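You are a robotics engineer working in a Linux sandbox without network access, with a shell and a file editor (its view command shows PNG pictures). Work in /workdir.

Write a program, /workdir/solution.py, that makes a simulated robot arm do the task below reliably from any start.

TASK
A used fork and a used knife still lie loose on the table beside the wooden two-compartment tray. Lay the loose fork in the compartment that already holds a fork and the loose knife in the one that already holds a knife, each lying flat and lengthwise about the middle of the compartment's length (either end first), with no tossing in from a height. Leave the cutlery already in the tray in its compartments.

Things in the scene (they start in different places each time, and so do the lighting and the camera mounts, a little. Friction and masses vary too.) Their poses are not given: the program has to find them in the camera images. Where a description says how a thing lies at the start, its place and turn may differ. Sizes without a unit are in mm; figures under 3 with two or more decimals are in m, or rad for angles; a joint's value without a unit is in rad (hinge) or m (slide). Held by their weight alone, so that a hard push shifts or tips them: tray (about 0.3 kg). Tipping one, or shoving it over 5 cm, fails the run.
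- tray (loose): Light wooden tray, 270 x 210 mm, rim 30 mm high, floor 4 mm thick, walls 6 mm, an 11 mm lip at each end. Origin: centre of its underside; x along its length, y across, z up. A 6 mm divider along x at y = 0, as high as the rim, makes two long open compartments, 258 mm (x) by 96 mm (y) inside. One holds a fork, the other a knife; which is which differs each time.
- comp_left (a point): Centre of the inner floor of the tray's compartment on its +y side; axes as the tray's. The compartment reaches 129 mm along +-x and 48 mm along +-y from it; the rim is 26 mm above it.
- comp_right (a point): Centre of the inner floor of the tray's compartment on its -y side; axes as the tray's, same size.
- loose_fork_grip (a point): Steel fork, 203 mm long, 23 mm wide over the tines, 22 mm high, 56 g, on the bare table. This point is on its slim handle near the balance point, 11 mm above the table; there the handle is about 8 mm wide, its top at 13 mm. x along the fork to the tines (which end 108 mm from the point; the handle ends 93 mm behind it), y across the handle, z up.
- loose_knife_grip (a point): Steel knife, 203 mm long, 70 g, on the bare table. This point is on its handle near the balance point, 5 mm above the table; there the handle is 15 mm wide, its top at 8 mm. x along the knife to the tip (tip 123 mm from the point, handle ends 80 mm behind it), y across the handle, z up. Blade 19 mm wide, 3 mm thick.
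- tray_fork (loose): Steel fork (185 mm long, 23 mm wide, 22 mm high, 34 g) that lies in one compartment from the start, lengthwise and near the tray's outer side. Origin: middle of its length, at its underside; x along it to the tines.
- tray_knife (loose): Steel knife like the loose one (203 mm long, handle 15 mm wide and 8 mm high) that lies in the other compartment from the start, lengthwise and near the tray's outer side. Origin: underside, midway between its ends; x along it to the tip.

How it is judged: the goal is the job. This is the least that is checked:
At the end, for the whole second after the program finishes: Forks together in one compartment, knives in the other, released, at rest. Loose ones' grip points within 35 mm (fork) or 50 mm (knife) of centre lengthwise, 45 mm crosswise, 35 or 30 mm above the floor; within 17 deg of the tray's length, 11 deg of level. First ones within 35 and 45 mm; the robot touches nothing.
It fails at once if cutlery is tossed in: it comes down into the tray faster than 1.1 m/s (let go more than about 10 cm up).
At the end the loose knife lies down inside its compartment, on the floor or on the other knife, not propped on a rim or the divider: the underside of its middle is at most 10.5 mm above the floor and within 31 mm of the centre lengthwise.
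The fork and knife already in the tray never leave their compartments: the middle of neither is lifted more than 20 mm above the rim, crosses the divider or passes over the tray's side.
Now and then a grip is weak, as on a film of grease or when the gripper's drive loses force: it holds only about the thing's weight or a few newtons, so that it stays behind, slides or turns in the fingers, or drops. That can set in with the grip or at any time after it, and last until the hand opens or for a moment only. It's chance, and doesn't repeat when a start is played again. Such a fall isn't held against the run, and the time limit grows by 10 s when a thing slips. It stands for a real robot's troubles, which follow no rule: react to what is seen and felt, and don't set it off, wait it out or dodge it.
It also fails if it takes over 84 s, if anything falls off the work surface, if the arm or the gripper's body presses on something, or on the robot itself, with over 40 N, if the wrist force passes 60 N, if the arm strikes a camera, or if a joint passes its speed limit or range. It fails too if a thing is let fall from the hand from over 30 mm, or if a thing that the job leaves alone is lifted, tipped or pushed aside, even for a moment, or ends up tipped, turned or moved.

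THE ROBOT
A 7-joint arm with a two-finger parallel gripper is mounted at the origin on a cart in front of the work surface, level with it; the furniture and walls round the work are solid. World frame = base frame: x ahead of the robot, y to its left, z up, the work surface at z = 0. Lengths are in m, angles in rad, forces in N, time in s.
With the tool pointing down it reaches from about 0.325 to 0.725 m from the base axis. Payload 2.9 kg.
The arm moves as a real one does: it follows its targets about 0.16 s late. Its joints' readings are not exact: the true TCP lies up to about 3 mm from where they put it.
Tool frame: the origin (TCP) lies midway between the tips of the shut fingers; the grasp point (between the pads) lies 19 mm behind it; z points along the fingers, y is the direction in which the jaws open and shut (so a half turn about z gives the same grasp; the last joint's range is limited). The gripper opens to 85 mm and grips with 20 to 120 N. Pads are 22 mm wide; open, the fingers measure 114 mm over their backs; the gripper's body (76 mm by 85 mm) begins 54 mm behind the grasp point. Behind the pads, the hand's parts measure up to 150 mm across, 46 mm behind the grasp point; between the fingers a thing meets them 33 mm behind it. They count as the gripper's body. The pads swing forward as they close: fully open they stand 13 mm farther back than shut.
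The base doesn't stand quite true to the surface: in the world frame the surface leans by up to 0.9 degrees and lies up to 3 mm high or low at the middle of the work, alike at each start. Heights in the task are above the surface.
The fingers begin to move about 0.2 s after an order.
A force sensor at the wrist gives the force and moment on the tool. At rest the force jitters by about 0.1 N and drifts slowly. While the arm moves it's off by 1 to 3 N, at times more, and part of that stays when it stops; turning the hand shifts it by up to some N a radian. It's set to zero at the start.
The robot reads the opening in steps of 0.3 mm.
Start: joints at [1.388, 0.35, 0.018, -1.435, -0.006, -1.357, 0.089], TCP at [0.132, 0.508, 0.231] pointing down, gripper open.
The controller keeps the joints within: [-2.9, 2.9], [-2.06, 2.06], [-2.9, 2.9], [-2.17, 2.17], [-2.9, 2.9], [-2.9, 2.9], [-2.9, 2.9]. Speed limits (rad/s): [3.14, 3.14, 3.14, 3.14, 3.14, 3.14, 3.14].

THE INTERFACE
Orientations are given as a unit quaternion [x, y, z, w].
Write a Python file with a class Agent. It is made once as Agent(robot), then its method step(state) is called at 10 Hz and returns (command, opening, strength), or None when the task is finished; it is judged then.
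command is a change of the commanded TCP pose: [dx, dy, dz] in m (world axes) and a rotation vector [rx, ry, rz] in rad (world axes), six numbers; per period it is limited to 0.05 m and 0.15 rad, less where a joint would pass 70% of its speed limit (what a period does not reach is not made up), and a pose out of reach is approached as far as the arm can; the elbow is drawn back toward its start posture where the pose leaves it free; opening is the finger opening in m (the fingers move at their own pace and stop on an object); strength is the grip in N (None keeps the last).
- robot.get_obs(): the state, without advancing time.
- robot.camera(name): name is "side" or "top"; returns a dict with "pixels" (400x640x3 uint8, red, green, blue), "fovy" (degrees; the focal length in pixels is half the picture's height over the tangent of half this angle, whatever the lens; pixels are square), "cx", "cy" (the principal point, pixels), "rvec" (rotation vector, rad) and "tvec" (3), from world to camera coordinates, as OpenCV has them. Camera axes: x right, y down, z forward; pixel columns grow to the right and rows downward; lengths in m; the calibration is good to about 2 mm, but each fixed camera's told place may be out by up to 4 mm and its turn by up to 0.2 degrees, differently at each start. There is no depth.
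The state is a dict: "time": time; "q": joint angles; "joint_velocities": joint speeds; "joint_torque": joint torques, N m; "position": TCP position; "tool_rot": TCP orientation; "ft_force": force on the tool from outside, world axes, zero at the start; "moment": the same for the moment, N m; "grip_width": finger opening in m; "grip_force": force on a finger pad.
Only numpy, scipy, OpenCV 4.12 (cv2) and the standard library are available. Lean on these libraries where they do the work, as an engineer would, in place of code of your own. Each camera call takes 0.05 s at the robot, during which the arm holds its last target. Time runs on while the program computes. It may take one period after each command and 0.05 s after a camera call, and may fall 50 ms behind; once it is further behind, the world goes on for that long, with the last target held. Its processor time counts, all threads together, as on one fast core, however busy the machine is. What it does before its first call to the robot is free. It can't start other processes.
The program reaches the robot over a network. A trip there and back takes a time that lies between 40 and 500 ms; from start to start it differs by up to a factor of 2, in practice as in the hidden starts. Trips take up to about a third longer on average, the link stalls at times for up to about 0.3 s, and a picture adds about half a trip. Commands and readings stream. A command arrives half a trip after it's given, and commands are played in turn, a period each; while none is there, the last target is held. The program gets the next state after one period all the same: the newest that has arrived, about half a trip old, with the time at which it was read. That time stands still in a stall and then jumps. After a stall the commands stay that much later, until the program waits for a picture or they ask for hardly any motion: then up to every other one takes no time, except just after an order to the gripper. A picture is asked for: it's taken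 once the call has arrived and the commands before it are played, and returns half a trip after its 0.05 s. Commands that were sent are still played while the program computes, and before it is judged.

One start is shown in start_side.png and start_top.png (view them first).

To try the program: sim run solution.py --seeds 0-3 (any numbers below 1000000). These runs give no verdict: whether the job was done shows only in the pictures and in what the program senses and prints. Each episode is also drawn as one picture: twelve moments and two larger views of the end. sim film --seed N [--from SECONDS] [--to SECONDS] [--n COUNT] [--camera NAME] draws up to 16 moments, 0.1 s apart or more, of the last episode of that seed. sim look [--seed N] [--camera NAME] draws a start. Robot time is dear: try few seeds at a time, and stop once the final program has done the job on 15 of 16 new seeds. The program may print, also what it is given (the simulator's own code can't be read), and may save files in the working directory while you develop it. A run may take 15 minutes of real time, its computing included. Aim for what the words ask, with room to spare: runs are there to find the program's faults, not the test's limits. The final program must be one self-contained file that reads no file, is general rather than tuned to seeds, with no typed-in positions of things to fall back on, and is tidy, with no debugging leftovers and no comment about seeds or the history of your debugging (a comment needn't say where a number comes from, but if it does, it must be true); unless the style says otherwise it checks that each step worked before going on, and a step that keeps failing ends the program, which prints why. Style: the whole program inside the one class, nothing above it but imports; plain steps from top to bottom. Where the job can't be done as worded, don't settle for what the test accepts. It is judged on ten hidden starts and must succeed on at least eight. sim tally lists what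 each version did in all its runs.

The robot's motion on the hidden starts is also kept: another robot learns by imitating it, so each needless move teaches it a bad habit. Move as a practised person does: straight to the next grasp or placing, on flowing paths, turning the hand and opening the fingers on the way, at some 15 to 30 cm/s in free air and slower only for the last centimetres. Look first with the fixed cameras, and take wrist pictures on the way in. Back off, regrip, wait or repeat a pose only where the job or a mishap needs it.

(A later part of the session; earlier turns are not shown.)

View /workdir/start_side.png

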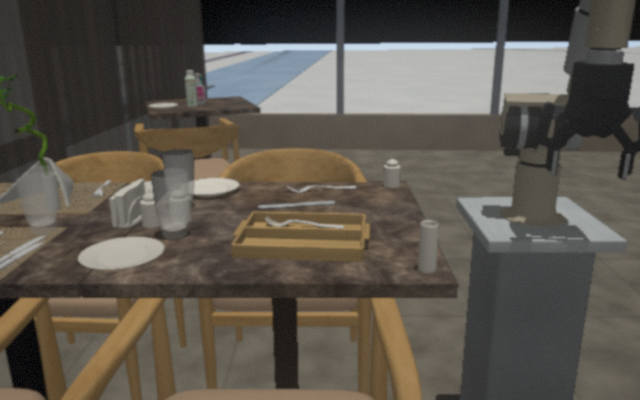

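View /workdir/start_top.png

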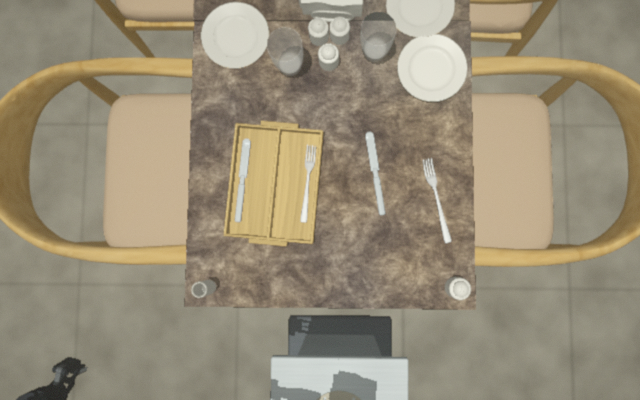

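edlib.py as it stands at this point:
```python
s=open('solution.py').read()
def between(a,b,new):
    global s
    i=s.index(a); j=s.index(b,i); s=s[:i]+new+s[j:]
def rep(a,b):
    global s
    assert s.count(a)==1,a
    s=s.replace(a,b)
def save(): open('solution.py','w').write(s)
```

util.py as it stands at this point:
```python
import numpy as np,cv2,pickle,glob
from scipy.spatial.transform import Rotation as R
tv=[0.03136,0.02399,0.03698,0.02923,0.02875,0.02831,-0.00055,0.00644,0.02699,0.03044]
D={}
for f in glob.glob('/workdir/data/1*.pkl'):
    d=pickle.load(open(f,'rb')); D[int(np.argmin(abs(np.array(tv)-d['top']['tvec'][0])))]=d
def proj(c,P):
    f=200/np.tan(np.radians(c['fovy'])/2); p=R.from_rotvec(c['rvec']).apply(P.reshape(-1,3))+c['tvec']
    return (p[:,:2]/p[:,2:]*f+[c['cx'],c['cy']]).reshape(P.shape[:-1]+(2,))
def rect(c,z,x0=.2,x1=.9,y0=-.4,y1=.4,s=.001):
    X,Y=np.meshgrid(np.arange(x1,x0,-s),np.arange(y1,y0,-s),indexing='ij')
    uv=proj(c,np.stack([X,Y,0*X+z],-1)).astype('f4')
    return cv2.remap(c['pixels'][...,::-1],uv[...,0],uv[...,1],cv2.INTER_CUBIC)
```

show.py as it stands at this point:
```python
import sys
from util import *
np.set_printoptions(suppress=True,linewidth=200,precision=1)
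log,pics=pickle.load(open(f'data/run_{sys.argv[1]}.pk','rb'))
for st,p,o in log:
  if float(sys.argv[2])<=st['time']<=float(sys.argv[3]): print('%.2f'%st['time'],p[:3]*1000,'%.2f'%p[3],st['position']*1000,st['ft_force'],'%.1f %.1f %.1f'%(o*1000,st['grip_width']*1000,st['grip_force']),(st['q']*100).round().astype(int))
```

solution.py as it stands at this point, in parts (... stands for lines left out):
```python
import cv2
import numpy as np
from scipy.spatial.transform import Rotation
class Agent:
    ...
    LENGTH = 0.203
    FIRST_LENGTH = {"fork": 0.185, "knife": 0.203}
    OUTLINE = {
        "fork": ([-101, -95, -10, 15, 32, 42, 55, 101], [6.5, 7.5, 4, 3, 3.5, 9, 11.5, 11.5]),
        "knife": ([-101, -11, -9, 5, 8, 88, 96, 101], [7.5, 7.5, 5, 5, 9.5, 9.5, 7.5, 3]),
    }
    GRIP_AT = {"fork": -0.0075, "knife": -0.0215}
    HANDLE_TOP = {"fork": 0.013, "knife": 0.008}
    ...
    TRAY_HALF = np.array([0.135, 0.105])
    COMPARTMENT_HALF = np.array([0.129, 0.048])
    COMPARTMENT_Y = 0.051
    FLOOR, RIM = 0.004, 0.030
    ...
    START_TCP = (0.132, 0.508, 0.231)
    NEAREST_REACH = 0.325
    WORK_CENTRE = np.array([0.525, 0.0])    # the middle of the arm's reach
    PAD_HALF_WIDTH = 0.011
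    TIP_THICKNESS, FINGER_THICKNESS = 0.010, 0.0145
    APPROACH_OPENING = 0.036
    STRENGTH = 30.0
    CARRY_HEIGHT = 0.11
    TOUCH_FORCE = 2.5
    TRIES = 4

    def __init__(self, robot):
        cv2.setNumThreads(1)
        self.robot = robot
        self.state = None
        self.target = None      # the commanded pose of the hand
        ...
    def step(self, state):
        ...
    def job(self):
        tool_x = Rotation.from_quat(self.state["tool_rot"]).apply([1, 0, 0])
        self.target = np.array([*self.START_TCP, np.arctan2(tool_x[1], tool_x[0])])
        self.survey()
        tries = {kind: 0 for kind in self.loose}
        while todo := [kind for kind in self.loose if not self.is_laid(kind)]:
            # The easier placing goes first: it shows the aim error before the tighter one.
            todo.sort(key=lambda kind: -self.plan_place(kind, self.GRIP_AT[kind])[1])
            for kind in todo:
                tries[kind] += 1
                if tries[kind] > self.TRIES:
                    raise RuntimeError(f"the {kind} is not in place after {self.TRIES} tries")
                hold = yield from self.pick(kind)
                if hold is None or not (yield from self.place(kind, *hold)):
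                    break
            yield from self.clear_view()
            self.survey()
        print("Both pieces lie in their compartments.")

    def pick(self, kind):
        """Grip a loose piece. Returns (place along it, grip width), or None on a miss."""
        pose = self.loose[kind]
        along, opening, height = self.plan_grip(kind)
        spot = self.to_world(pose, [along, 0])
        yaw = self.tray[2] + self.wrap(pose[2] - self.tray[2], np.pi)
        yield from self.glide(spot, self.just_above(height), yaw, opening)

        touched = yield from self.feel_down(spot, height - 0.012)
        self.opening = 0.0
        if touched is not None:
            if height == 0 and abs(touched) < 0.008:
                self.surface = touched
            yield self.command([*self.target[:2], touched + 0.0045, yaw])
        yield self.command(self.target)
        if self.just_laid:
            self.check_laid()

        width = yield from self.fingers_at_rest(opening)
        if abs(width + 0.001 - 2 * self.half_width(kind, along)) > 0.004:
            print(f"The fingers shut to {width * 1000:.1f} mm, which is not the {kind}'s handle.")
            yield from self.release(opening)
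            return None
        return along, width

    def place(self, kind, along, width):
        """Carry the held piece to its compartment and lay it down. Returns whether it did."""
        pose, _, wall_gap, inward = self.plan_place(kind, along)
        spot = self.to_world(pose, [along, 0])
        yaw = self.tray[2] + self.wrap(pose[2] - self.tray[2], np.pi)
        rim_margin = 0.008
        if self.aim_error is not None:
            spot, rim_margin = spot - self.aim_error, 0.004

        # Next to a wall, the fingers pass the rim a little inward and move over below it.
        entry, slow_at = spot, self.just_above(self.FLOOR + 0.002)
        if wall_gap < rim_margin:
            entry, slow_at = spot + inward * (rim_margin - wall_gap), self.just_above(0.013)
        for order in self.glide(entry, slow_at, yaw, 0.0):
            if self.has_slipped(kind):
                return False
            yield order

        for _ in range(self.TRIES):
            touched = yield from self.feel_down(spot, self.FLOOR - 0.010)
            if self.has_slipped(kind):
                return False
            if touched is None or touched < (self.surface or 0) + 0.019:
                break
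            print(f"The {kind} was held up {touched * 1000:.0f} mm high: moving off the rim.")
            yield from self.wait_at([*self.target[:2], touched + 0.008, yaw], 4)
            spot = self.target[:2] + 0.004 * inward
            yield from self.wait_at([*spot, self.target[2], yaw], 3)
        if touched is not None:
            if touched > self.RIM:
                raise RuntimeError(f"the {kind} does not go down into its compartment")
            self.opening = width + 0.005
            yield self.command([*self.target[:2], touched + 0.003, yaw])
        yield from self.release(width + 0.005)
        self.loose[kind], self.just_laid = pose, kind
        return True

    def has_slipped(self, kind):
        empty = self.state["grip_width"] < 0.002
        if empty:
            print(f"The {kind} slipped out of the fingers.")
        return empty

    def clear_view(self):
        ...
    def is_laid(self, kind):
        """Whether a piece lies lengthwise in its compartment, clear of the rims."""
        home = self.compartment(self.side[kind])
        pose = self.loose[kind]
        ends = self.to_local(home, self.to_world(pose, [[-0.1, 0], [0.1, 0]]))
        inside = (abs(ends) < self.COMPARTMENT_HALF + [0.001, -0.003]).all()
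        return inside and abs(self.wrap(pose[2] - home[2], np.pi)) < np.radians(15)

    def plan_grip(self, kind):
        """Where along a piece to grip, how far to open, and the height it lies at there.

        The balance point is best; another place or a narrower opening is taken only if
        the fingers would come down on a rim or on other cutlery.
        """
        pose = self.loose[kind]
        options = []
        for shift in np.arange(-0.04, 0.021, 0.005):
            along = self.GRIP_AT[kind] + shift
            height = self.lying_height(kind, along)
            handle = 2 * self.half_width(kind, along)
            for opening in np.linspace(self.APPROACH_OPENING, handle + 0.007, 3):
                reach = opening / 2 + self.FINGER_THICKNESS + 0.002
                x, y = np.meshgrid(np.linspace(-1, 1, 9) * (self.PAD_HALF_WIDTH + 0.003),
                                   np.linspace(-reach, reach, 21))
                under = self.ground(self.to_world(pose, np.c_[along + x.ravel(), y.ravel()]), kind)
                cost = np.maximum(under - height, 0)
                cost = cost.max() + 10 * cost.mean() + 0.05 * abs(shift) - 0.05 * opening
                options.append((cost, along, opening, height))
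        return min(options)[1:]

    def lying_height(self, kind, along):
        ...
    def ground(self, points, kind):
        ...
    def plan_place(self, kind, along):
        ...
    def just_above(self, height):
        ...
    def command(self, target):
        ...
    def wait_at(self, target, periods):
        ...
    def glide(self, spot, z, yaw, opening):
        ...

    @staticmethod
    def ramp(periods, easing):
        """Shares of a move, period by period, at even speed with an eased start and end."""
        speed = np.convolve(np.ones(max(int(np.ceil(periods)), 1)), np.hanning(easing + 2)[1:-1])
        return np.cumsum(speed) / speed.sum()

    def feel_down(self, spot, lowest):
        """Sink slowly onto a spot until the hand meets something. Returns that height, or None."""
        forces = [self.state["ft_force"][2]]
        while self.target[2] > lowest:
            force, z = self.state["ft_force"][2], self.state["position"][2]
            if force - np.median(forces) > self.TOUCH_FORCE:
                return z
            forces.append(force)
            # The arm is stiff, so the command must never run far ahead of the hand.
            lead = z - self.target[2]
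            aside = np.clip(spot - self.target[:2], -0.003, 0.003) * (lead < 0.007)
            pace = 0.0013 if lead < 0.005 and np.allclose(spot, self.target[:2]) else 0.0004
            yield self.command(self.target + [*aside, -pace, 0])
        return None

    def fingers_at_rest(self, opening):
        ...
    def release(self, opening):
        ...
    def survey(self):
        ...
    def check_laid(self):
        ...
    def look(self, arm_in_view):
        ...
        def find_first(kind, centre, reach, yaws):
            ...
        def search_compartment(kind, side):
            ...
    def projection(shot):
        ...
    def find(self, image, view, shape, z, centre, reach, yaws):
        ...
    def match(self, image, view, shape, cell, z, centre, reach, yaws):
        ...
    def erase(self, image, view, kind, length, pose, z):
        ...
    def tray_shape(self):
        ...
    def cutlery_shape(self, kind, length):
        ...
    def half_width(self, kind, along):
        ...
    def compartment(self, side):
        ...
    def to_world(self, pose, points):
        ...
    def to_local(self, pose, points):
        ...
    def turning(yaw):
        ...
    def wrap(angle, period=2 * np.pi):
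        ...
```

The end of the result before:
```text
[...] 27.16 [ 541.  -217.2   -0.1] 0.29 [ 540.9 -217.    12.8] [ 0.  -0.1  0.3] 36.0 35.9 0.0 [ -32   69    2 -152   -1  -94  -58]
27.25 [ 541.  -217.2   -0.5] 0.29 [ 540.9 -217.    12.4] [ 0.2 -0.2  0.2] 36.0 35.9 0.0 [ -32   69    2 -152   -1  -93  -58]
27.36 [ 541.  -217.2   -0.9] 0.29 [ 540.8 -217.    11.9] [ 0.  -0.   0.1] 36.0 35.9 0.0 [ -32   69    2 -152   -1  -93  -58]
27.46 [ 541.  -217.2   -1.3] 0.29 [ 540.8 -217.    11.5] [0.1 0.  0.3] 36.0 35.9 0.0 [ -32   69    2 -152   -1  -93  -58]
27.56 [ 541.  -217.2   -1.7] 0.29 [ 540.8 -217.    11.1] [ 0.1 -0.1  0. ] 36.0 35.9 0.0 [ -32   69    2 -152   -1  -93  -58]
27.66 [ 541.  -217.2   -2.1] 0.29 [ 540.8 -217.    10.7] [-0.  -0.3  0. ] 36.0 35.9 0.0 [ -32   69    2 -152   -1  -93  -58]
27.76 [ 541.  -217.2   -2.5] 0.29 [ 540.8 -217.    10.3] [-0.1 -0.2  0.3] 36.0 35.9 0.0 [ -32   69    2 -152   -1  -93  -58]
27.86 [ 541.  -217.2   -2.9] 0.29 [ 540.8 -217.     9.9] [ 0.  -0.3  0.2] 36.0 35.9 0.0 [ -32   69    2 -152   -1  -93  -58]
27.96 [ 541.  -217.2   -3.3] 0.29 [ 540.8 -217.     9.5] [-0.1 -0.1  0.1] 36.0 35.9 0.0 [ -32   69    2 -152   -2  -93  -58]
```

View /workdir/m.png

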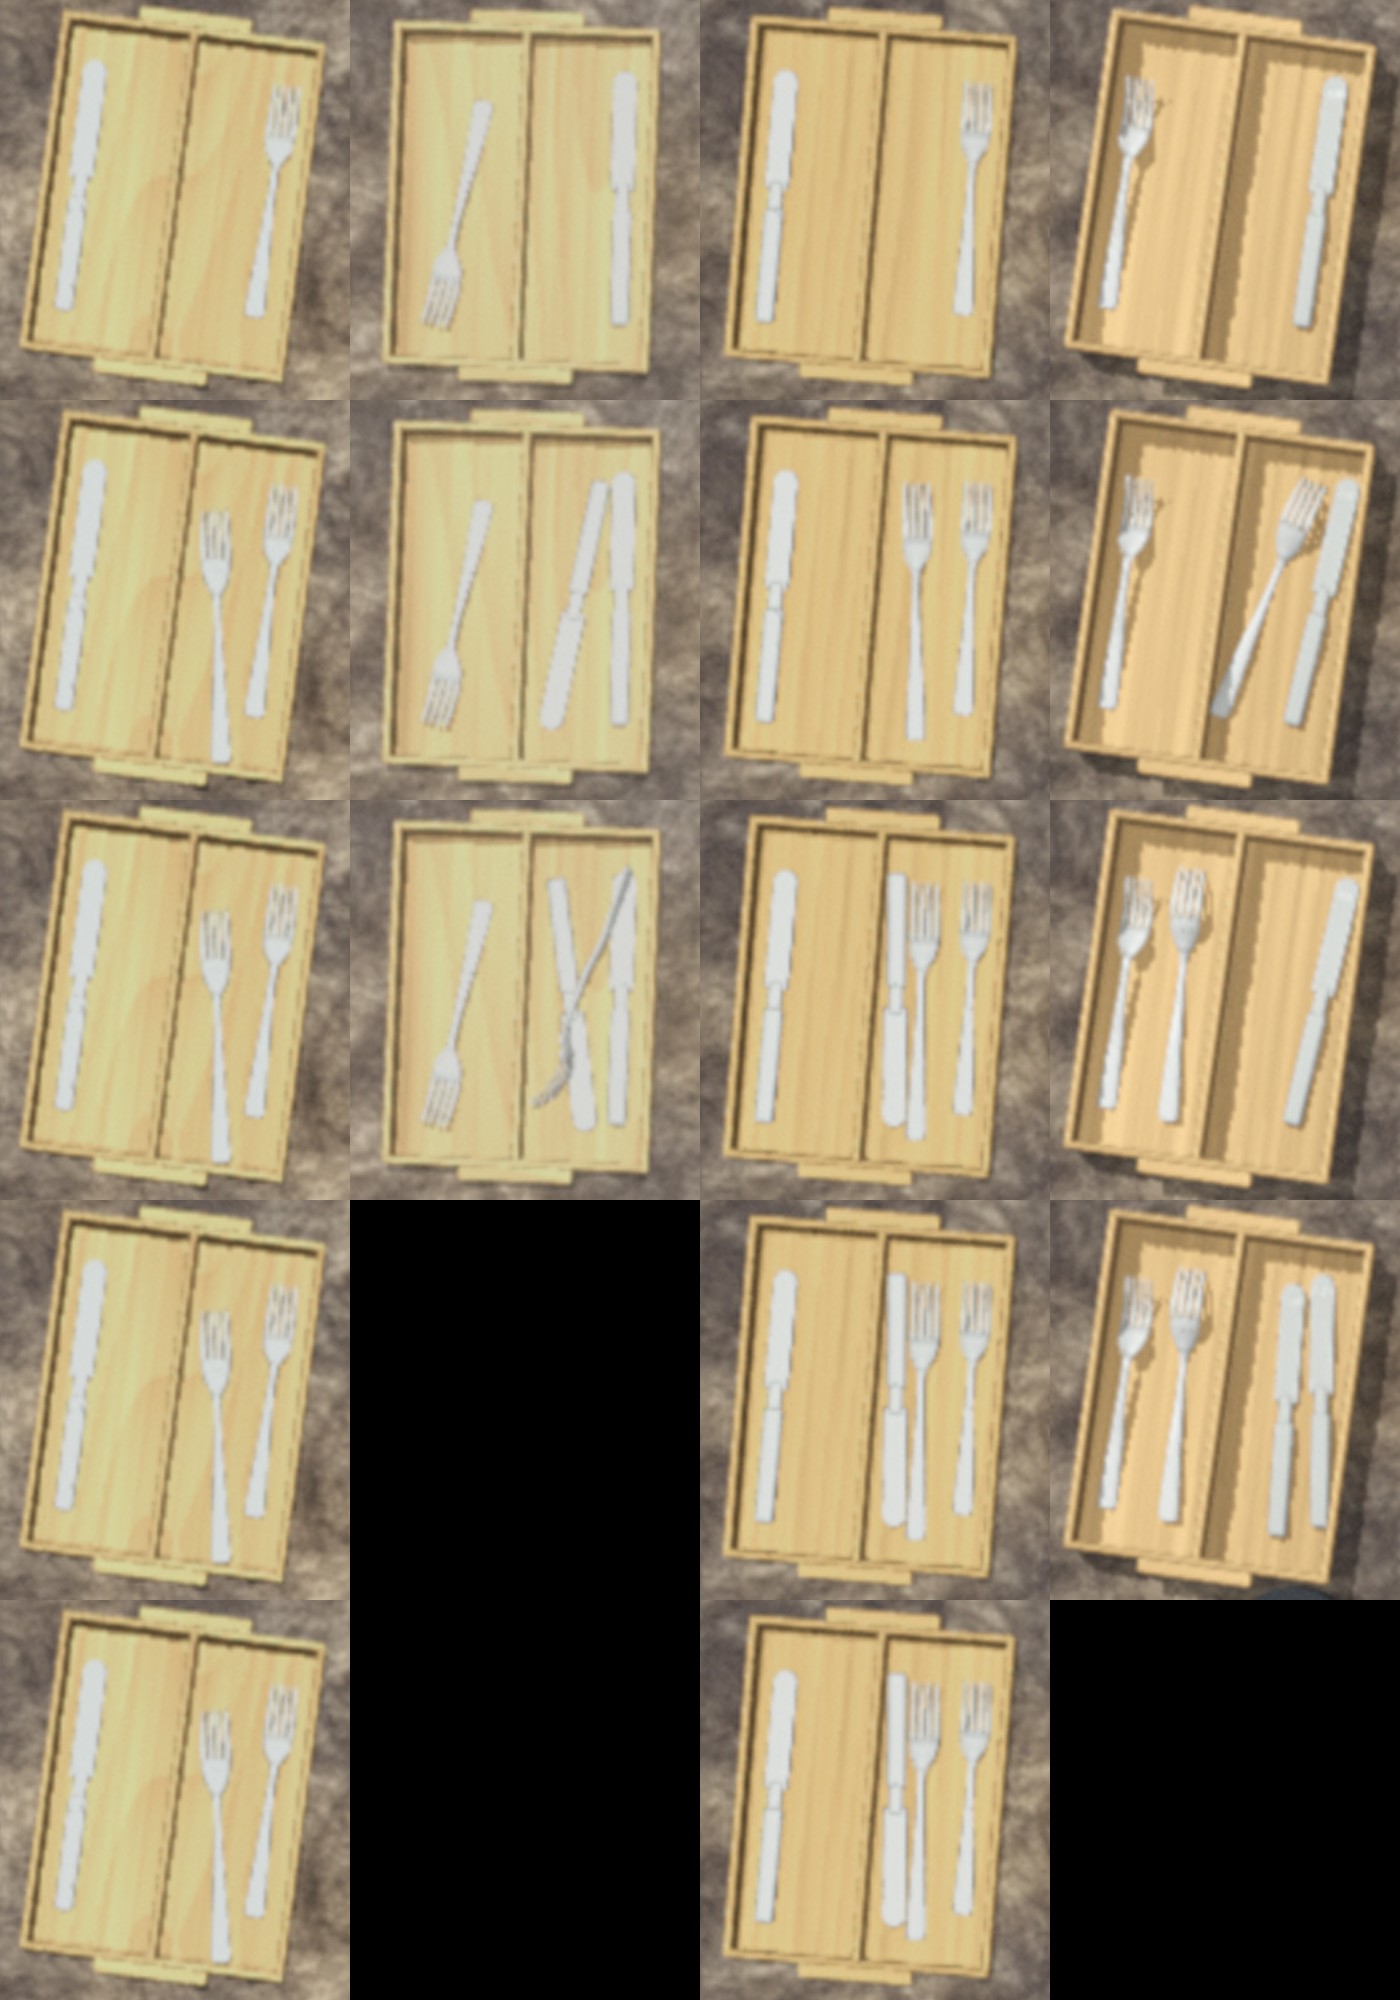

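```bash
cd /workdir; python3 - <<'E'
from edlib import *
rep("""            if self.has_slipped(kind):
                return False
            yield order
""","""            yield order
            if self.has_slipped(kind):
                return False
""")
rep("CARRY_HEIGHT = 0.11","CARRY_HEIGHT = 0.09")
rep("    TOUCH_FORCE = 2.5\n","    TOUCH_FORCE, LEVELLING_FORCE = 2.5, 10.0\n")
rep("self.feel_down(spot, self.FLOOR - 0.010)","self.feel_down(spot, self.FLOOR - 0.010, self.FLOOR + 0.010)")
rep('''    def feel_down(self, spot, lowest):
        """Sink slowly onto a spot until the hand meets something. Returns that height, or None."""
''','''    def feel_down(self, spot, lowest, press_above=np.inf):
        """Sink slowly onto a spot until the hand meets something. Returns that height, or None.

        Above `press_above` it presses on a little, to level a piece that tipped in the fingers.
        """
''')
rep("""            if force - np.median(forces) > self.TOUCH_FORCE:
""","""            limit = self.LEVELLING_FORCE if z > press_above else self.TOUCH_FORCE
            if force - np.median(forces[:5]) > limit:
""")
rep("lead < 0.005 and","lead < 0.0055 and")
rep("""        along, opening, height = self.plan_grip(kind)
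""","""        along, opening, height, in_the_way = self.plan_grip(kind)
""")
rep("self.glide(spot, self.just_above(height), yaw, opening)","self.glide(spot, self.just_above(max(height, in_the_way)), yaw, opening)")
between('        """Where along a piece to grip','        pose = self.loose[kind]\n        options','''        """Choose where along a piece to grip it and how far to open for it.

        The balance point is best; another place or a narrower opening is taken only if the
        fingers would come down on a rim or on other cutlery. Also returns the height the piece
        lies at there, and that of the highest thing under the fingers.
        """
''')
rep("""                cost = np.maximum(under - height, 0)
                cost = cost.max() + 10 * cost.mean() + 0.05 * abs(shift) - 0.05 * opening
                options.append((cost, along, opening, height))""","""                blocked = np.maximum(under - height, 0)
                cost = blocked.max() + 10 * blocked.mean() + 0.05 * (abs(shift) - opening)
                options.append((cost, along, opening, height, under.max()))""")
rep("""            yield from self.clear_view()
            self.survey()
""","""            yield from self.clear_view()
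            self.survey()
            reached = self.robot.get_obs()["position"]
            if np.linalg.norm(reached - self.target[:3]) > 0.010:   # a move was cut short
                self.target[:3] = reached
""")
save()
E
cat > tilt.py <<'E'
    # grips with the hand pitched and levels the hand on the way, so the piece hangs pitched
    def pick(s,k):
        s.extra=[('p',k)]*0; s.want=TILT[k]; s.axisyaw=s.tray[2]+s.wrap(s.loose[k][2]-s.tray[2],np.pi)
        r=yield from Base.pick(s,k); s.want=0; return r
    def fault(s,c):
        if c is None: return c
        cur=s.__dict__.get('cur',0.); w=s.__dict__.get('want',0)
        if s.target[2]>.06:
            d=np.clip(w-cur,-.08,.08); cur+=d
        s.cur=cur
        new=Rotation.from_euler('yz',[cur,s.target[3]]); old=s.__dict__.get('old',Rotation.from_euler('z',s.target[3]-c[0][5])); s.old=new
        return np.r_[c[0][:3],(new*old.inv()).as_rotvec()],c[1],c[2]
E
mk(){ (cat solution.py devtail.py fault.py; echo "WHERE=$1") > $2; }
mk "dict(fork='lift',knife=-.25)" f1.py; mk "dict(fork=-.17,knife=-.15)" f2.py; (cat solution.py devtail.py tilt.py; echo "TILT=dict(fork=.35,knife=-.3)")>f4.py
(sim run f1.py --seeds 3; sim run f2.py --seeds 12,13;  sim run f4.py --seeds 14) | grep -v scores
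```

```text
seed 3: ran (33.6 s, 1.29 s of it while the program computed)
  peaks (forces smoothed over 0.04 s; joint_speed as a share of its limit): {'wrist_N': 23.36, 'joint_speed': 0.51}
  printed:
    0.0 tag 581_148
    0.0 knife first [-8. 27.  0.] loose [-125.9 -304.3  -28. ] aim 
    0.0 fork first [  5. -27.  -1.] loose [ -85.3 -337.    10. ] aim 
    0.0 grip plan fork [-8. 36.  0.  0.]
    5.4 touch 1.1 at [ 514. -241.] err [-0.6  0.3  2.7] took 0.8 w 35.9
    6.0 grip 6.2 z 4.3 F -1.2
    6.0 place fork room 18.6 wall 16.6
    6.0 FORCED DROP fork -0.387
    The fork slipped out of the fingers.
    8.1 knife first [-8. 27.  0.] loose [-124.1 -305.3  -28. ] aim 
    8.1 fork first [  5. -27.  -1.] loose [ -85.5 -341.1   10.5] aim [-0. 12.  0.]
    8.1 grip plan fork [-8. 36.  0.  0.]
    11.3 touch 1.1 at [ 514. -245.] err [-0.   0.1  4.2] took 0.7 w 35.9
    11.9 grip 6.2 z 2.4 F 9.3
    11.9 place fork room 18.6 wall 16.6
    15.6 touch 4.0 at [591. 109.] err [-0.1 -0.   3.8] took 0.9 w 6.2
    16.0 grip plan knife [-22.  36.   0.   0.]
    19.1 touch 1.0 at [ 484. -119.] err [-0.1  0.4  4.2] took 0.7 w 35.9
    19.3 aim_error [ 0.1 -4. ]
    19.8 grip 14.0 z 2.3 F 8.0
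    19.8 place knife room 12.5 wall 11.0
    20.4 FORCED DROP knife -0.241
    The knife slipped out of the fingers.
    22.6 knife first [-8. 27.  0.] loose [-104.6 -224.9   12.5] aim [  0. -14.   0.]
    22.6 fork first [  5. -27.  -1.] loose [ 0.9  7.9 -1. ] aim [-0. 12.  0.]
    22.6 grip plan knife [-22.  36.   0.   0.]
    25.5 touch 0.3 at [503. -23.] err [0.2 0.7 3.6] took 0.7 w 35.9
    26.1 grip 14.0 z 1.6 F 11.2
    26.1 place knife room 13.0 wall 11.0
    29.4 touch 3.4 at [602. 190.] err [-0.3  0.7  4.1] took 0.9 w 14.0
    31.8 knife first [-8. 26.  0.] loose [ -0.1 -14.    0.5] aim [  0. -14.   0.]
    31.8 fork first [  5. -27.  -1.] loose [ 0.9  7.9 -1. ] aim [-0. 12.  0.]
    Both pieces lie in their compartments.
seed 3 drawn, picture: /workdir/pics/film_24_3.png
1 run
seed 12: ran (54.54 s, 1.89 s of it while the program computed)
  peaks (forces smoothed over 0.04 s; joint_speed as a share of its limit): {'wrist_N': 21.36, 'joint_speed': 0.3}
  printed:
    0.0 tag 635_213
    0.0 knife first [-2. 26.  0.] loose [  26.9 -377.6   -7. ] aim 
    0.0 fork first [  8. -24.  -1.] loose [-118.9 -354.4  -12. ] aim 
    0.0 grip plan fork [-8. 36.  0.  0.]
    5.3 touch 1.3 at [ 485. -181.] err [-1.1  0.3  3.3] took 0.9 w 35.9
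    6.0 grip 5.9 z 5.4 F -0.6
    6.0 place fork room 16.6 wall 15.6
    7.5 FORCED DROP fork -0.157
    The fork slipped out of the fingers.
    10.1 knife first [-2.  26.  -0.5] loose [  26.9 -377.6   -7. ] aim 
    10.1 fork first [  8. -24.  -1.] loose [-21.5 -76.    2.5] aim [-0. 13.  0.]
    10.1 grip plan fork [12. 13.  0. 30.]
    15.8 touch -0.0 at [589.  90.] err [-0.2  0.2  5.5] took 3.2 w 13.1
    16.3 grip 5.6 z 0.0 F 8.8
    16.3 place fork room 17.4 wall 15.4
    19.1 touch 3.3 at [619. 178.] err [-0.1  0.   4.2] took 0.9 w 5.6
    19.5 grip plan knife [-22.  36.   0.   0.]
    22.8 touch -0.5 at [ 610. -110.] err [-0.1  0.2  5.1] took 0.8 w 35.9
    23.0 aim_error [0.1 1. ]
    23.4 grip 14.0 z 0.9 F 13.8
    23.4 place knife room 13.5 wall 12.0
    24.6 FORCED DROP knife -0.143
    The knife slipped out of the fingers.
    27.1 knife first [-1.7 26.   0. ] loose [  20.7 -168.2   -3. ] aim [  0. -13.   0.]
    27.1 fork first [  9.7 -23.9  -0.5] loose [ 2.4 14.7  0. ] aim [ 1.3 14.   0.5]
    27.1 grip plan knife [-22.  36.   0.  30.]
    32.4 touch 2.3 at [621.  98.] err [-0.2  0.2  4.3] took 2.8 w 35.9
    33.0 grip 21.1 z 3.4 F 12.5
    The fingers shut to 21.1 mm, which is not the knife's handle.
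    35.5 knife first [-2.7 25.   0. ] loose [  20.7 -165.6   -1. ] aim [ -3.  -13.    1.5]
    35.5 fork first [  8.6 -23.6  -0.5] loose [ 1.4 14.6  0. ] aim [ 0.3 14.   2. ]
    35.5 grip plan knife [-22.  29.   0.  30.]
    41.4 touch 2.9 at [620. 100.] err [-0.2  0.2  5.6] took 3.4 w 29.1
    42.1 grip 21.1 z 3.4 F 10.1
    The fingers shut to 21.1 mm, which is not the knife's handle.
    44.4 knife first [-2.4 25.   0. ] loose [  20.7 -165.5   -1. ] aim [ -3.3 -11.    2. ]
    44.4 fork first [  8.3 -23.6  -0.5] loose [ 0.7 14.5 -0.5] aim [ 0.6 16.1  2.5]
    44.4 grip plan knife [-17.  29.   0.  30.]
    50.0 touch 2.9 at [624.  97.] err [-0.2  0.1  4.2] took 3.0 w 29.1
    50.5 grip 21.1 z 3.4 F 10.8
    The fingers shut to 21.1 mm, which is not the knife's handle.
    52.8 knife first [-2. 25.  0.] loose [  21.8 -165.3   -1. ] aim [ -2.7 -10.1   2.5]
    52.8 fork first [  8.9 -24.5  -0.5] loose [ 1.  14.5 -0.5] aim [ 1.9 17.1  3. ]
    Stopped: the knife is not in place after 4 tries
seed 13: ran (46.68 s, 1.92 s of it while the program computed)
  peaks (forces smoothed over 0.04 s; joint_speed as a share of its limit): {'wrist_N': 30.35, 'joint_speed': 0.76}
  printed:
    0.0 tag 599_206
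    0.0 knife first [-7.  28.   0.5] loose [ -52.3 -472.    -4.5] aim 
    0.0 fork first [  9. -23.  -1.] loose [ -22.5 -218.5    4.5] aim 
    0.0 grip plan fork [-8. 36.  0.  0.]
    5.1 touch 0.0 at [551. -61.] err [-0.5  0.1  2.9] took 0.9 w 35.9
    5.7 grip 6.2 z 3.5 F -0.6
    5.7 place fork room 15.6 wall 13.6
    6.7 FORCED DROP fork -0.153
    The fork slipped out of the fingers.
    9.1 knife first [-7.  28.   0.5] loose [ -52.3 -472.    -4.5] aim 
    9.1 fork first [  9. -23.  -1.] loose [-19.6 -85.7   8.5] aim [ 0. 15.  0.]
    9.1 grip plan fork [-8. 25.  0.  0.]
    12.3 touch 0.0 at [563.  71.] err [0.  0.2 4.3] took 0.7 w 25.5
    12.9 grip 6.2 z 0.5 F 8.0
    12.9 place fork room 15.6 wall 13.6
    15.8 touch 4.2 at [589. 171.] err [-0.   0.2  4.6] took 1.0 w 6.2
    16.3 grip plan knife [-22.  36.   0.   0.]
    20.1 touch 1.1 at [ 496. -207.] err [0.  0.3 6.2] took 0.9 w 35.9
    20.3 aim_error [0. 0.]
    20.9 grip 14.0 z 2.5 F 11.0
    20.9 place knife room 14.4 wall 13.0
    22.4 FORCED DROP knife -0.147
    The knife slipped out of the fingers.
    25.1 knife first [-7.7 27.9  0.5] loose [  -7.4 -176.3    3.5] aim [ -0. -12.   0.]
    25.1 fork first [  8.6 -23.9  -1. ] loose [ 1.6 15.   1.5] aim [ 0.3 15.   0.5]
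    25.1 grip plan knife [-17.  36.   0.  30.]
    28.6 touch 28.9 at [566.  82.] err [-0.1  0.1  5.1] took 1.0 w 35.9
    29.3 grip 0.0 z 29.9 F 9.4
    The fingers shut to 0.0 mm, which is not the knife's handle.
    31.5 knife first [-7.2 30.1  0.5] loose [  -6.6 -166.9   -1.5] aim [ 2.9 -1.  -1. ]
    31.5 fork first [  9.2 -23.1  -1.5] loose [ 2.1 16.   1. ] aim [ 1.9 26.  -0.5]
    31.5 grip plan knife [-7. 36.  0. 30.]
    36.6 touch 2.9 at [576.  81.] err [-0.2  0.2  3.4] took 2.8 w 35.9
    37.1 grip 20.5 z 4.0 F 12.2
    The fingers shut to 20.5 mm, which is not the knife's handle.
    39.2 knife first [-7.6 30.1  0.5] loose [  -6.6 -166.    -1. ] aim [1. 1. 0.]
    39.2 fork first [  8.5 -21.9  -1.5] loose [ 1.7 17.   1. ] aim [ 1.3 28.   0.5]
    39.2 grip plan knife [-37.  29.   0.  30.]
    42.3 touch 29.8 at [545.  83.] err [-0.1  0.2  3.8] took 0.9 w 29.1
    42.9 grip 0.0 z 30.2 F 8.0
    The fingers shut to 0.0 mm, which is not the knife's handle.
    44.9 knife first [-7.5 29.   0. ] loose [  -5.5 -169.1   -0.5] aim [3. 5. 0.]
    44.9 fork first [  8.4 -22.8  -1. ] loose [ 0.8 15.   1.5] aim [ 3.3 32.   0.5]
    Stopped: the knife is not in place after 4 tries
seed 12 drawn, picture: /workdir/pics/film_26_12.png
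seed 13 drawn, picture: /workdir/pics/film_26_13.png
2 run
seed 14: ran (20.83 s, 0.79 s of it while the program computed)
  peaks (forces smoothed over 0.04 s; joint_speed as a share of its limit): {'wrist_N': 22.84, 'joint_speed': 0.41}
  printed:
    0.0 tag 592_181
    0.0 knife first [ -0. -26.  -1.] loose [ -26.7 -197.1   -7.5] aim 
    0.0 fork first [ 4.  26.   0.5] loose [ -53.4 -430.9  -16. ] aim 
    0.0 grip plan fork [-8. 36.  0.  0.]
    5.3 touch 2.5 at [ 575. -201.] err [-0.3  0.2  3.7] took 0.7 w 35.9
    5.9 grip 6.2 z 3.8 F 8.3
    5.9 place fork room 16.6 wall 14.6
    9.8 touch 6.3 at [581. 217.] err [ 0.  -0.1  4.7] took 0.9 w 6.2
    10.2 grip plan knife [-22.  36.   0.   0.]
    13.4 touch 2.3 at [573. -68.] err [0.1 0.3 4.1] took 0.7 w 35.9
    13.6 aim_error [-0.6  5. ]
    14.1 grip 13.7 z 3.5 F 8.4
    14.1 place knife room 13.1 wall 15.0
    17.1 touch 5.6 at [576. 133.] err [ 0.2 -0.1  3.8] took 0.8 w 13.7
    19.1 knife first [ -0. -26.  -1.] loose [3.  9.7 0.5] aim [-0. 10.  0.]
    19.1 fork first [ 4.  26.   0.5] loose [-1.2 -9.4  1. ] aim [ -0. -14.   0.]
    Both pieces lie in their compartments.
seed 14 drawn, picture: /workdir/pics/film_27_14.png
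1 run
```

```bash
cd /workdir; python3 - <<'E'
from util import *
log,_=pickle.load(open('data/run_599_206.pk','rb'))
v=np.array([abs(l[0]['joint_velocities']) for l in log]); 
for i in np.argsort(-v.max(1))[:5]: print(round(log[i][0]['time'],2), v[i].round(2), log[i][1].round(3))
E
python3 - <<'E'
from edlib import *
rep("""        spot = self.to_world(pose, [along, 0])
        yaw = self.tray[2] + self.wrap(pose[2] - self.tray[2], np.pi)
        yield from self.glide(spot, self.just_above(max""","""        if height <= self.FLOOR and in_the_way >= self.RIM:
            print(f"The {kind} lies against a wall of the tray: sliding it clear.")
            yield from self.slide_clear(kind, height)
            return None
        spot = self.to_world(pose, [along, 0])
        yaw = self.tray[2] + self.wrap(pose[2] - self.tray[2], np.pi)
        yield from self.glide(spot, self.just_above(max""")
rep('or None on a miss."""','or None if it has not."""')
rep("    def has_slipped",'''    def slide_clear(self, kind, height):
        """Draw a piece away from the wall beside it, with the shut fingertips on its handle."""
        pose = self.loose[kind]
        handle = self.to_world(pose, [self.GRIP_AT[kind], 0])
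        across = self.turning(pose[2])[:, 1]
        offsets = np.arange(-0.04, 0.04, 0.001)
        walls = offsets[self.ground(handle + np.outer(offsets, across), kind) >= self.RIM]
        if not walls.size:
            raise RuntimeError(f"there is no room for the fingers beside the {kind}")
        wall = walls[np.argmin(abs(walls))]
        away = -np.copysign(1, wall) * across
        spot = handle + away * max(self.PAD_HALF_WIDTH + 0.007 - abs(wall), 0)
        yaw = self.target[3] + self.wrap(pose[2] + np.pi / 2 - self.target[3], np.pi)
        top = height + self.HANDLE_TOP[kind]
        yield from self.glide(spot, self.just_above(top), yaw, 0.0)

        unloaded = self.state["ft_force"][2]
        touched = yield from self.feel_down(spot, top - 0.008)
        if touched is None:
            return
        z = touched
        for share in self.ramp(9, 4):
            z += np.clip(0.00005 * (self.state["ft_force"][2] - unloaded - 8.0), -0.0004, 0.0004)
            yield self.command([*(spot + away * share * (0.038 - abs(wall))), z, yaw])
        yield from self.wait_at(self.target, 2)

    def has_slipped''')
rep("    TRIES = 4\n","    TRIES = 5\n")
save()
E
mk(){ (cat solution.py devtail.py fault.py; echo "WHERE=$1") > $2; }
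mk "dict(fork=9,knife=-.15)" f2.py; mk "dict(fork=9,knife=-.05)" f3.py
(sim run f2.py --seeds 12,13; sim run f3.py --seeds 7) | grep -v -e scores -e '^    0.0'
```

```text
8.62 [0.18 0.59 0.13 0.79 0.01 0.2  0.04] [ 0.371  0.107  0.16  -0.07 ]
8.53 [0.17 0.59 0.13 0.79 0.03 0.19 0.02] [ 0.39   0.113  0.16  -0.07 ]
24.62 [0.14 0.57 0.16 0.79 0.09 0.22 0.02] [ 0.355  0.15   0.16  -0.079]
24.72 [0.16 0.57 0.15 0.77 0.07 0.21 0.01] [ 0.342  0.145  0.16  -0.079]
8.72 [0.18 0.58 0.12 0.76 0.   0.17 0.06] [ 0.357  0.103  0.16  -0.07 ]
seed 12: ran (42.97 s, 1.53 s of it while the program computed)
  peaks (forces smoothed over 0.04 s; joint_speed as a share of its limit): {'wrist_N': 20.97, 'joint_speed': 0.36}
  printed:
    5.2 touch 1.3 at [ 485. -181.] err [-1.1  0.3  2. ] took 0.8 w 35.9
    5.9 grip 5.9 z 5.6 F -0.7
    5.9 place fork room 16.6 wall 15.6
    9.7 touch 5.6 at [639. 175.] err [-0.3  0.7  5.2] took 0.9 w 5.9
    10.1 grip plan knife [-22.  36.   0.   0.]
    13.5 touch -0.5 at [ 610. -110.] err [0.1 0.  5.1] took 0.9 w 35.9
    13.7 aim_error [0.1 1. ]
    14.2 grip 14.0 z 0.9 F 14.7
    14.2 place knife room 13.6 wall 12.0
    15.4 FORCED DROP knife -0.143
    The knife slipped out of the fingers.
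    17.9 knife first [-2.  26.  -0.5] loose [  18.3 -172.     2.5] aim [  0. -13.   0.]
    17.9 fork first [  8. -23.  -1.] loose [ 3.2 14.4 -1. ] aim [-0. 13.  0.]
    17.9 grip plan knife [-37.  36.   0.  30.]
    The knife lies against a wall of the tray: sliding it clear.
    21.4 touch 7.5 at [620.  91.] err [-0.1  0.2  3.9] took 0.6 w 0.0
    24.6 knife first [-2.  26.  -0.5] loose [  17.7 -187.9    3. ] aim [  0. -13.   0.]
    24.6 fork first [  8. -23.  -1.] loose [ 3.2 14.4 -1. ] aim [-0. 13.  0.]
    24.6 grip plan knife [-22.  29.   0.   0.]
    28.4 touch -0.9 at [618.  76.] err [-0.  -2.   3.9] took 0.7 w 29.1
    28.9 grip 14.0 z -0.1 F 7.9
    28.9 place knife room 13.6 wall 12.0
    The knife slipped out of the fingers.
    31.1 knife first [-2.  26.  -0.5] loose [  15.7 -187.     3. ] aim [  0. -13.   0.]
    31.1 fork first [  8. -23.  -1.] loose [ 3.2 14.4 -1. ] aim [-0. 13.  0.]
    31.1 grip plan knife [-22.  29.   0.   0.]
    34.4 touch -0.9 at [616.  77.] err [-0.1  0.4  4.7] took 0.8 w 29.1
    35.0 grip 14.0 z -0.2 F 11.2
    35.0 place knife room 13.6 wall 12.0
    38.4 touch 2.8 at [617. 252.] err [-0.2  0.3  5.8] took 1.2 w 14.0
    41.0 knife first [-2. 26.  0.] loose [ -0.8 -14.4   1. ] aim [  0. -13.   0.]
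    41.0 fork first [  8. -24.  -1.] loose [ 3.2 14.4 -1. ] aim [-0. 13.  0.]
    Both pieces lie in their compartments.
seed 13: ran (29.42 s, 1.05 s of it while the program computed)
  peaks (forces smoothed over 0.04 s; joint_speed as a share of its limit): {'wrist_N': 20.79, 'joint_speed': 0.26}
  printed:
    5.1 touch 0.0 at [551. -61.] err [-0.5  0.1  2.9] took 0.9 w 35.9
    5.7 grip 6.2 z 3.4 F -0.7
    5.7 place fork room 15.6 wall 13.6
    8.9 touch 6.1 at [589. 171.] err [0.1 0.2 4.8] took 0.8 w 6.2
    9.3 grip plan knife [-22.  36.   0.   0.]
    12.9 touch 1.2 at [ 496. -207.] err [0.1 0.4 4.6] took 0.7 w 35.9
    13.1 aim_error [0. 0.]
    13.7 grip 14.0 z 2.5 F 8.7
    13.7 place knife room 14.4 wall 13.0
    15.2 FORCED DROP knife -0.147
    The knife slipped out of the fingers.
    17.8 knife first [-8.  28.   0.5] loose [  -9.6 -180.1    8.5] aim [ -1. -12.   0.]
    17.8 fork first [  8. -23.  -1.] loose [ 2.3 15.   1. ] aim [-1. 15.  0.]
    17.8 grip plan knife [-37.  22.   0.   0.]
    21.3 touch 0.3 at [545.  75.] err [-0.1  0.2  4.7] took 0.8 w 22.0
    21.9 grip 14.0 z 0.7 F 5.7
    21.9 place knife room 14.3 wall 13.0
    25.1 touch 3.4 at [567. 248.] err [-0.2  0.4  5.7] took 1.1 w 14.0
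    27.5 knife first [-8.  29.   0.5] loose [  1.  -10.    2.5] aim [ -0. -11.   0.]
    27.5 fork first [  8.  -23.   -1.5] loose [ 2.3 16.   1. ] aim [-1. 16.  0.]
    Both pieces lie in their compartments.
seed 12 drawn, picture: /workdir/pics/film_29_12.png
seed 13 drawn, picture: /workdir/pics/film_29_13.png
2 run
seed 7: ran (47.02 s, 1.94 s of it while the program computed)
  peaks (forces smoothed over 0.04 s; joint_speed as a share of its limit): {'wrist_N': 23.83, 'joint_speed': 0.36}
  printed:
    5.1 touch 0.3 at [526. -26.] err [-0.4  0.1  4.9] took 1.1 w 35.9
    5.8 grip 6.2 z 4.6 F -0.6
    5.8 place fork room 15.6 wall 13.6
    9.2 touch 5.0 at [562. 179.] err [ 0.4 -1.   5.6] took 0.9 w 6.2
    9.6 grip plan knife [-22.  36.   0.   0.]
    13.7 touch 0.5 at [ 580. -273.] err [-0.1  0.   6.6] took 1.0 w 35.9
    13.9 aim_error [-0. -0.]
    14.5 grip 14.0 z 1.8 F 14.1
    14.5 place knife room 13.2 wall 12.0
    16.7 FORCED DROP knife -0.032
    The knife slipped out of the fingers.
    19.2 knife first [-3. 29. -1.] loose [ -0.7 -62.5   1.5] aim [  0. -13.   0.]
    19.2 fork first [  6.  -25.    0.5] loose [ 1.5 14.5  0.5] aim [-0. 15.  0.]
    19.2 grip plan knife [-22.  36.   4.  30.]
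    The knife lies against a wall of the tray: sliding it clear.
    22.9 touch 11.1 at [591. 192.] err [-0.2  0.2  4.2] took 0.8 w 0.0
    26.1 knife first [-3. 28. -1.] loose [   7.9 -133.4   -1. ] aim [  0. -13.   0.]
    26.1 fork first [-2.1 14.8  2. ] loose [  1.  -10.8   3. ] aim [-0. 15.  0.]
    26.1 grip plan knife [-37.  36.   4.  30.]
    The knife lies against a wall of the tray: sliding it clear.
    28.9 touch 14.7 at [552. 135.] err [0.4 0.2 3.9] took 0.5 w -0.0
    32.0 knife first [-3. 28. -1.] loose [  1.  -75.3  -4.5] aim [  0. -13.   0.]
    32.0 fork first [  4.4 -11.7  -8.5] loose [ 1.9  8.7 -5. ] aim [-0. 15.  0.]
    32.0 grip plan knife [-7. 36.  4. 30.]
    The knife lies against a wall of the tray: sliding it clear.
    35.4 touch 11.1 at [592. 187.] err [-0.3  0.9  4.2] took 0.8 w -0.0
    38.6 knife first [-3. 28. -1.] loose [ -2.5 -83.1  -4. ] aim [  0. -13.   0.]
    38.6 fork first [  3.3 -19.7  -8. ] loose [ 0.4  0.7 -4.5] aim [-0. 15.  0.]
    38.6 grip plan knife [-22.  22.   4.  17.]
    42.2 touch 16.7 at [588. 180.] err [-0.3  0.1  3.6] took 0.7 w 22.0
    42.8 grip 0.0 z 17.2 F -0.1
    The fingers shut to 0.0 mm, which is not the knife's handle.
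    45.1 knife first [-3. 28. -1.] loose [ -2.2 -78.1  -3. ] aim [  0. -13.   0.]
    45.1 fork first [  3.2 -20.6  -8. ] loose [-0.4  4.8 -3.5] aim [-0. 15.  0.]
    Stopped: the knife is not in place after 5 tries
seed 7 drawn, picture: /workdir/pics/film_30_7.png
1 run
```

```bash
cd /workdir; python3 - <<'E'
from util import *
log,pics=pickle.load(open('data/run_571_214.pk','rb'))
cv2.imwrite('m.png',np.hstack([rect(p[1],.01,.41,.73,.07,.35,.0008)[:400,:350] for p in pics[2:7]]))
E
python3 show.py 571_214 22.6 24.8
```

View /workdir/m.png

```text
22.69 [591.2 192.2   8.2] -1.62 [591.2 192.5  12.9] [ 0.3 -0.1  0.1] 0.0 0.0 0.0 [  43   79   -8 -135    6 -101  197]
22.79 [591.2 192.2   6.9] -1.62 [591.1 192.4  11.4] [ 0.  -0.1  0.1] 0.0 0.0 0.0 [  43   79   -7 -135    6 -101  197]
22.89 [591.2 191.7  11.1] -1.62 [591.  192.4  11.1] [-0.3  0.2  6.7] 0.0 0.0 3.2 [  43   79   -7 -135    6 -101  198]
22.99 [591.1 190.1  11.5] -1.62 [591.1 192.4  11. ] [-3.1 -1.1 15.3] 0.0 0.0 7.5 [  42   79   -6 -135    5 -101  197]
23.09 [590.9 187.2  11.9] -1.62 [591.2 192.4  10.9] [-5.1 -1.5 20.7] 0.0 0.0 10.2 [  42   79   -6 -135    5 -101  197]
23.19 [590.8 183.9  12.3] -1.62 [591.2 192.4  10.8] [-4.6 -1.5 21.2] 0.0 0.0 10.5 [  42   79   -6 -135    4 -101  197]
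23.29 [590.6 180.6  12.7] -1.62 [591.1 192.4  11. ] [-0.3 -0.3 16.2] 0.0 -0.0 8.1 [  42   78   -5 -135    4 -101  198]
23.38 [590.4 177.2  13. ] -1.62 [591.1 192.4  10.9] [-0.4  0.  15.2] 0.0 -0.0 7.7 [  42   78   -5 -136    4 -100  198]
23.49 [590.2 173.9  13.3] -1.62 [590.9 191.5  11. ] [ 0.7  3.3 12.7] 0.0 -0.0 6.5 [  41   78   -4 -136    4 -100  198]
23.59 [590.1 170.6  13.6] -1.62 [590.3 188.3  11. ] [ 0.5  2.8 12.6] 0.0 -0.0 6.4 [  40   78   -4 -137    3 -100  198]
23.69 [589.9 167.2  13.8] -1.62 [589.9 184.9  11.1] [ 0.3  2.4 11.6] 0.0 -0.0 6.0 [  40   77   -4 -137    3 -100  197]
23.79 [589.7 164.4  13.9] -1.62 [589.5 181.4  11.1] [ 0.1  2.4 10.8] 0.0 -0.0 5.7 [  39   77   -3 -138    3 -100  197]
23.89 [589.7 162.7  14.1] -1.62 [589.2 178.   11.1] [ 0.3  2.3 10.3] 0.0 -0.0 5.4 [  38   77   -3 -138    3  -99  197]
23.99 [589.6 162.3  14.2] -1.62 [588.9 174.6  11.2] [-0.   2.2  9.7] 0.0 -0.0 5.1 [  38   76   -3 -139    3  -99  196]
24.09 [589.6 162.3  14.2] -1.62 [588.7 171.8  11.2] [0.  1.9 9.5] 0.0 -0.0 4.9 [  37   76   -3 -139    2  -99  196]
24.19 [589.6 162.3  14.2] -1.62 [588.5 169.9  11.2] [0.5 2.  9.3] 0.0 -0.0 4.8 [  37   76   -2 -139    2  -99  196]
24.29 [589.6 162.3  17.5] -1.62 [588.5 168.9  11.2] [0.1 2.2 9.3] 0.0 -0.0 4.7 [  37   76   -2 -140    2  -99  196]
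24.38 [589.6 162.3  29.7] -1.62 [588.4 168.8  11.2] [0.2 2.1 8.9] 0.0 -0.0 4.6 [  36   76   -2 -140    2  -99  196]
24.49 [588.9 162.1  50.6] -1.62 [588.3 168.3  11.3] [0.1 0.9 4. ] 36.0 -0.0 2.2 [  36   76   -2 -140    1  -99  196]
24.59 [585.8 161.2  74.9] -1.62 [586.8 166.7  13.9] [-0.2  0.2 -1.5] 36.0 0.0 0.1 [  36   75   -1 -140    1 -100  196]
24.69 [578.1 159.1  99.2] -1.62 [584.2 163.7  25.1] [-1.  -1.  -0.8] 36.0 0.0 0.0 [  35   73   -1 -140    1 -102  196]
24.79 [564.6 155.4 123.5] -1.62 [583.9 161.3  44.7] [-0.  -0.8 -0.1] 36.0 3.6 0.0 [  35   71   -1 -139    1 -106  196]
```

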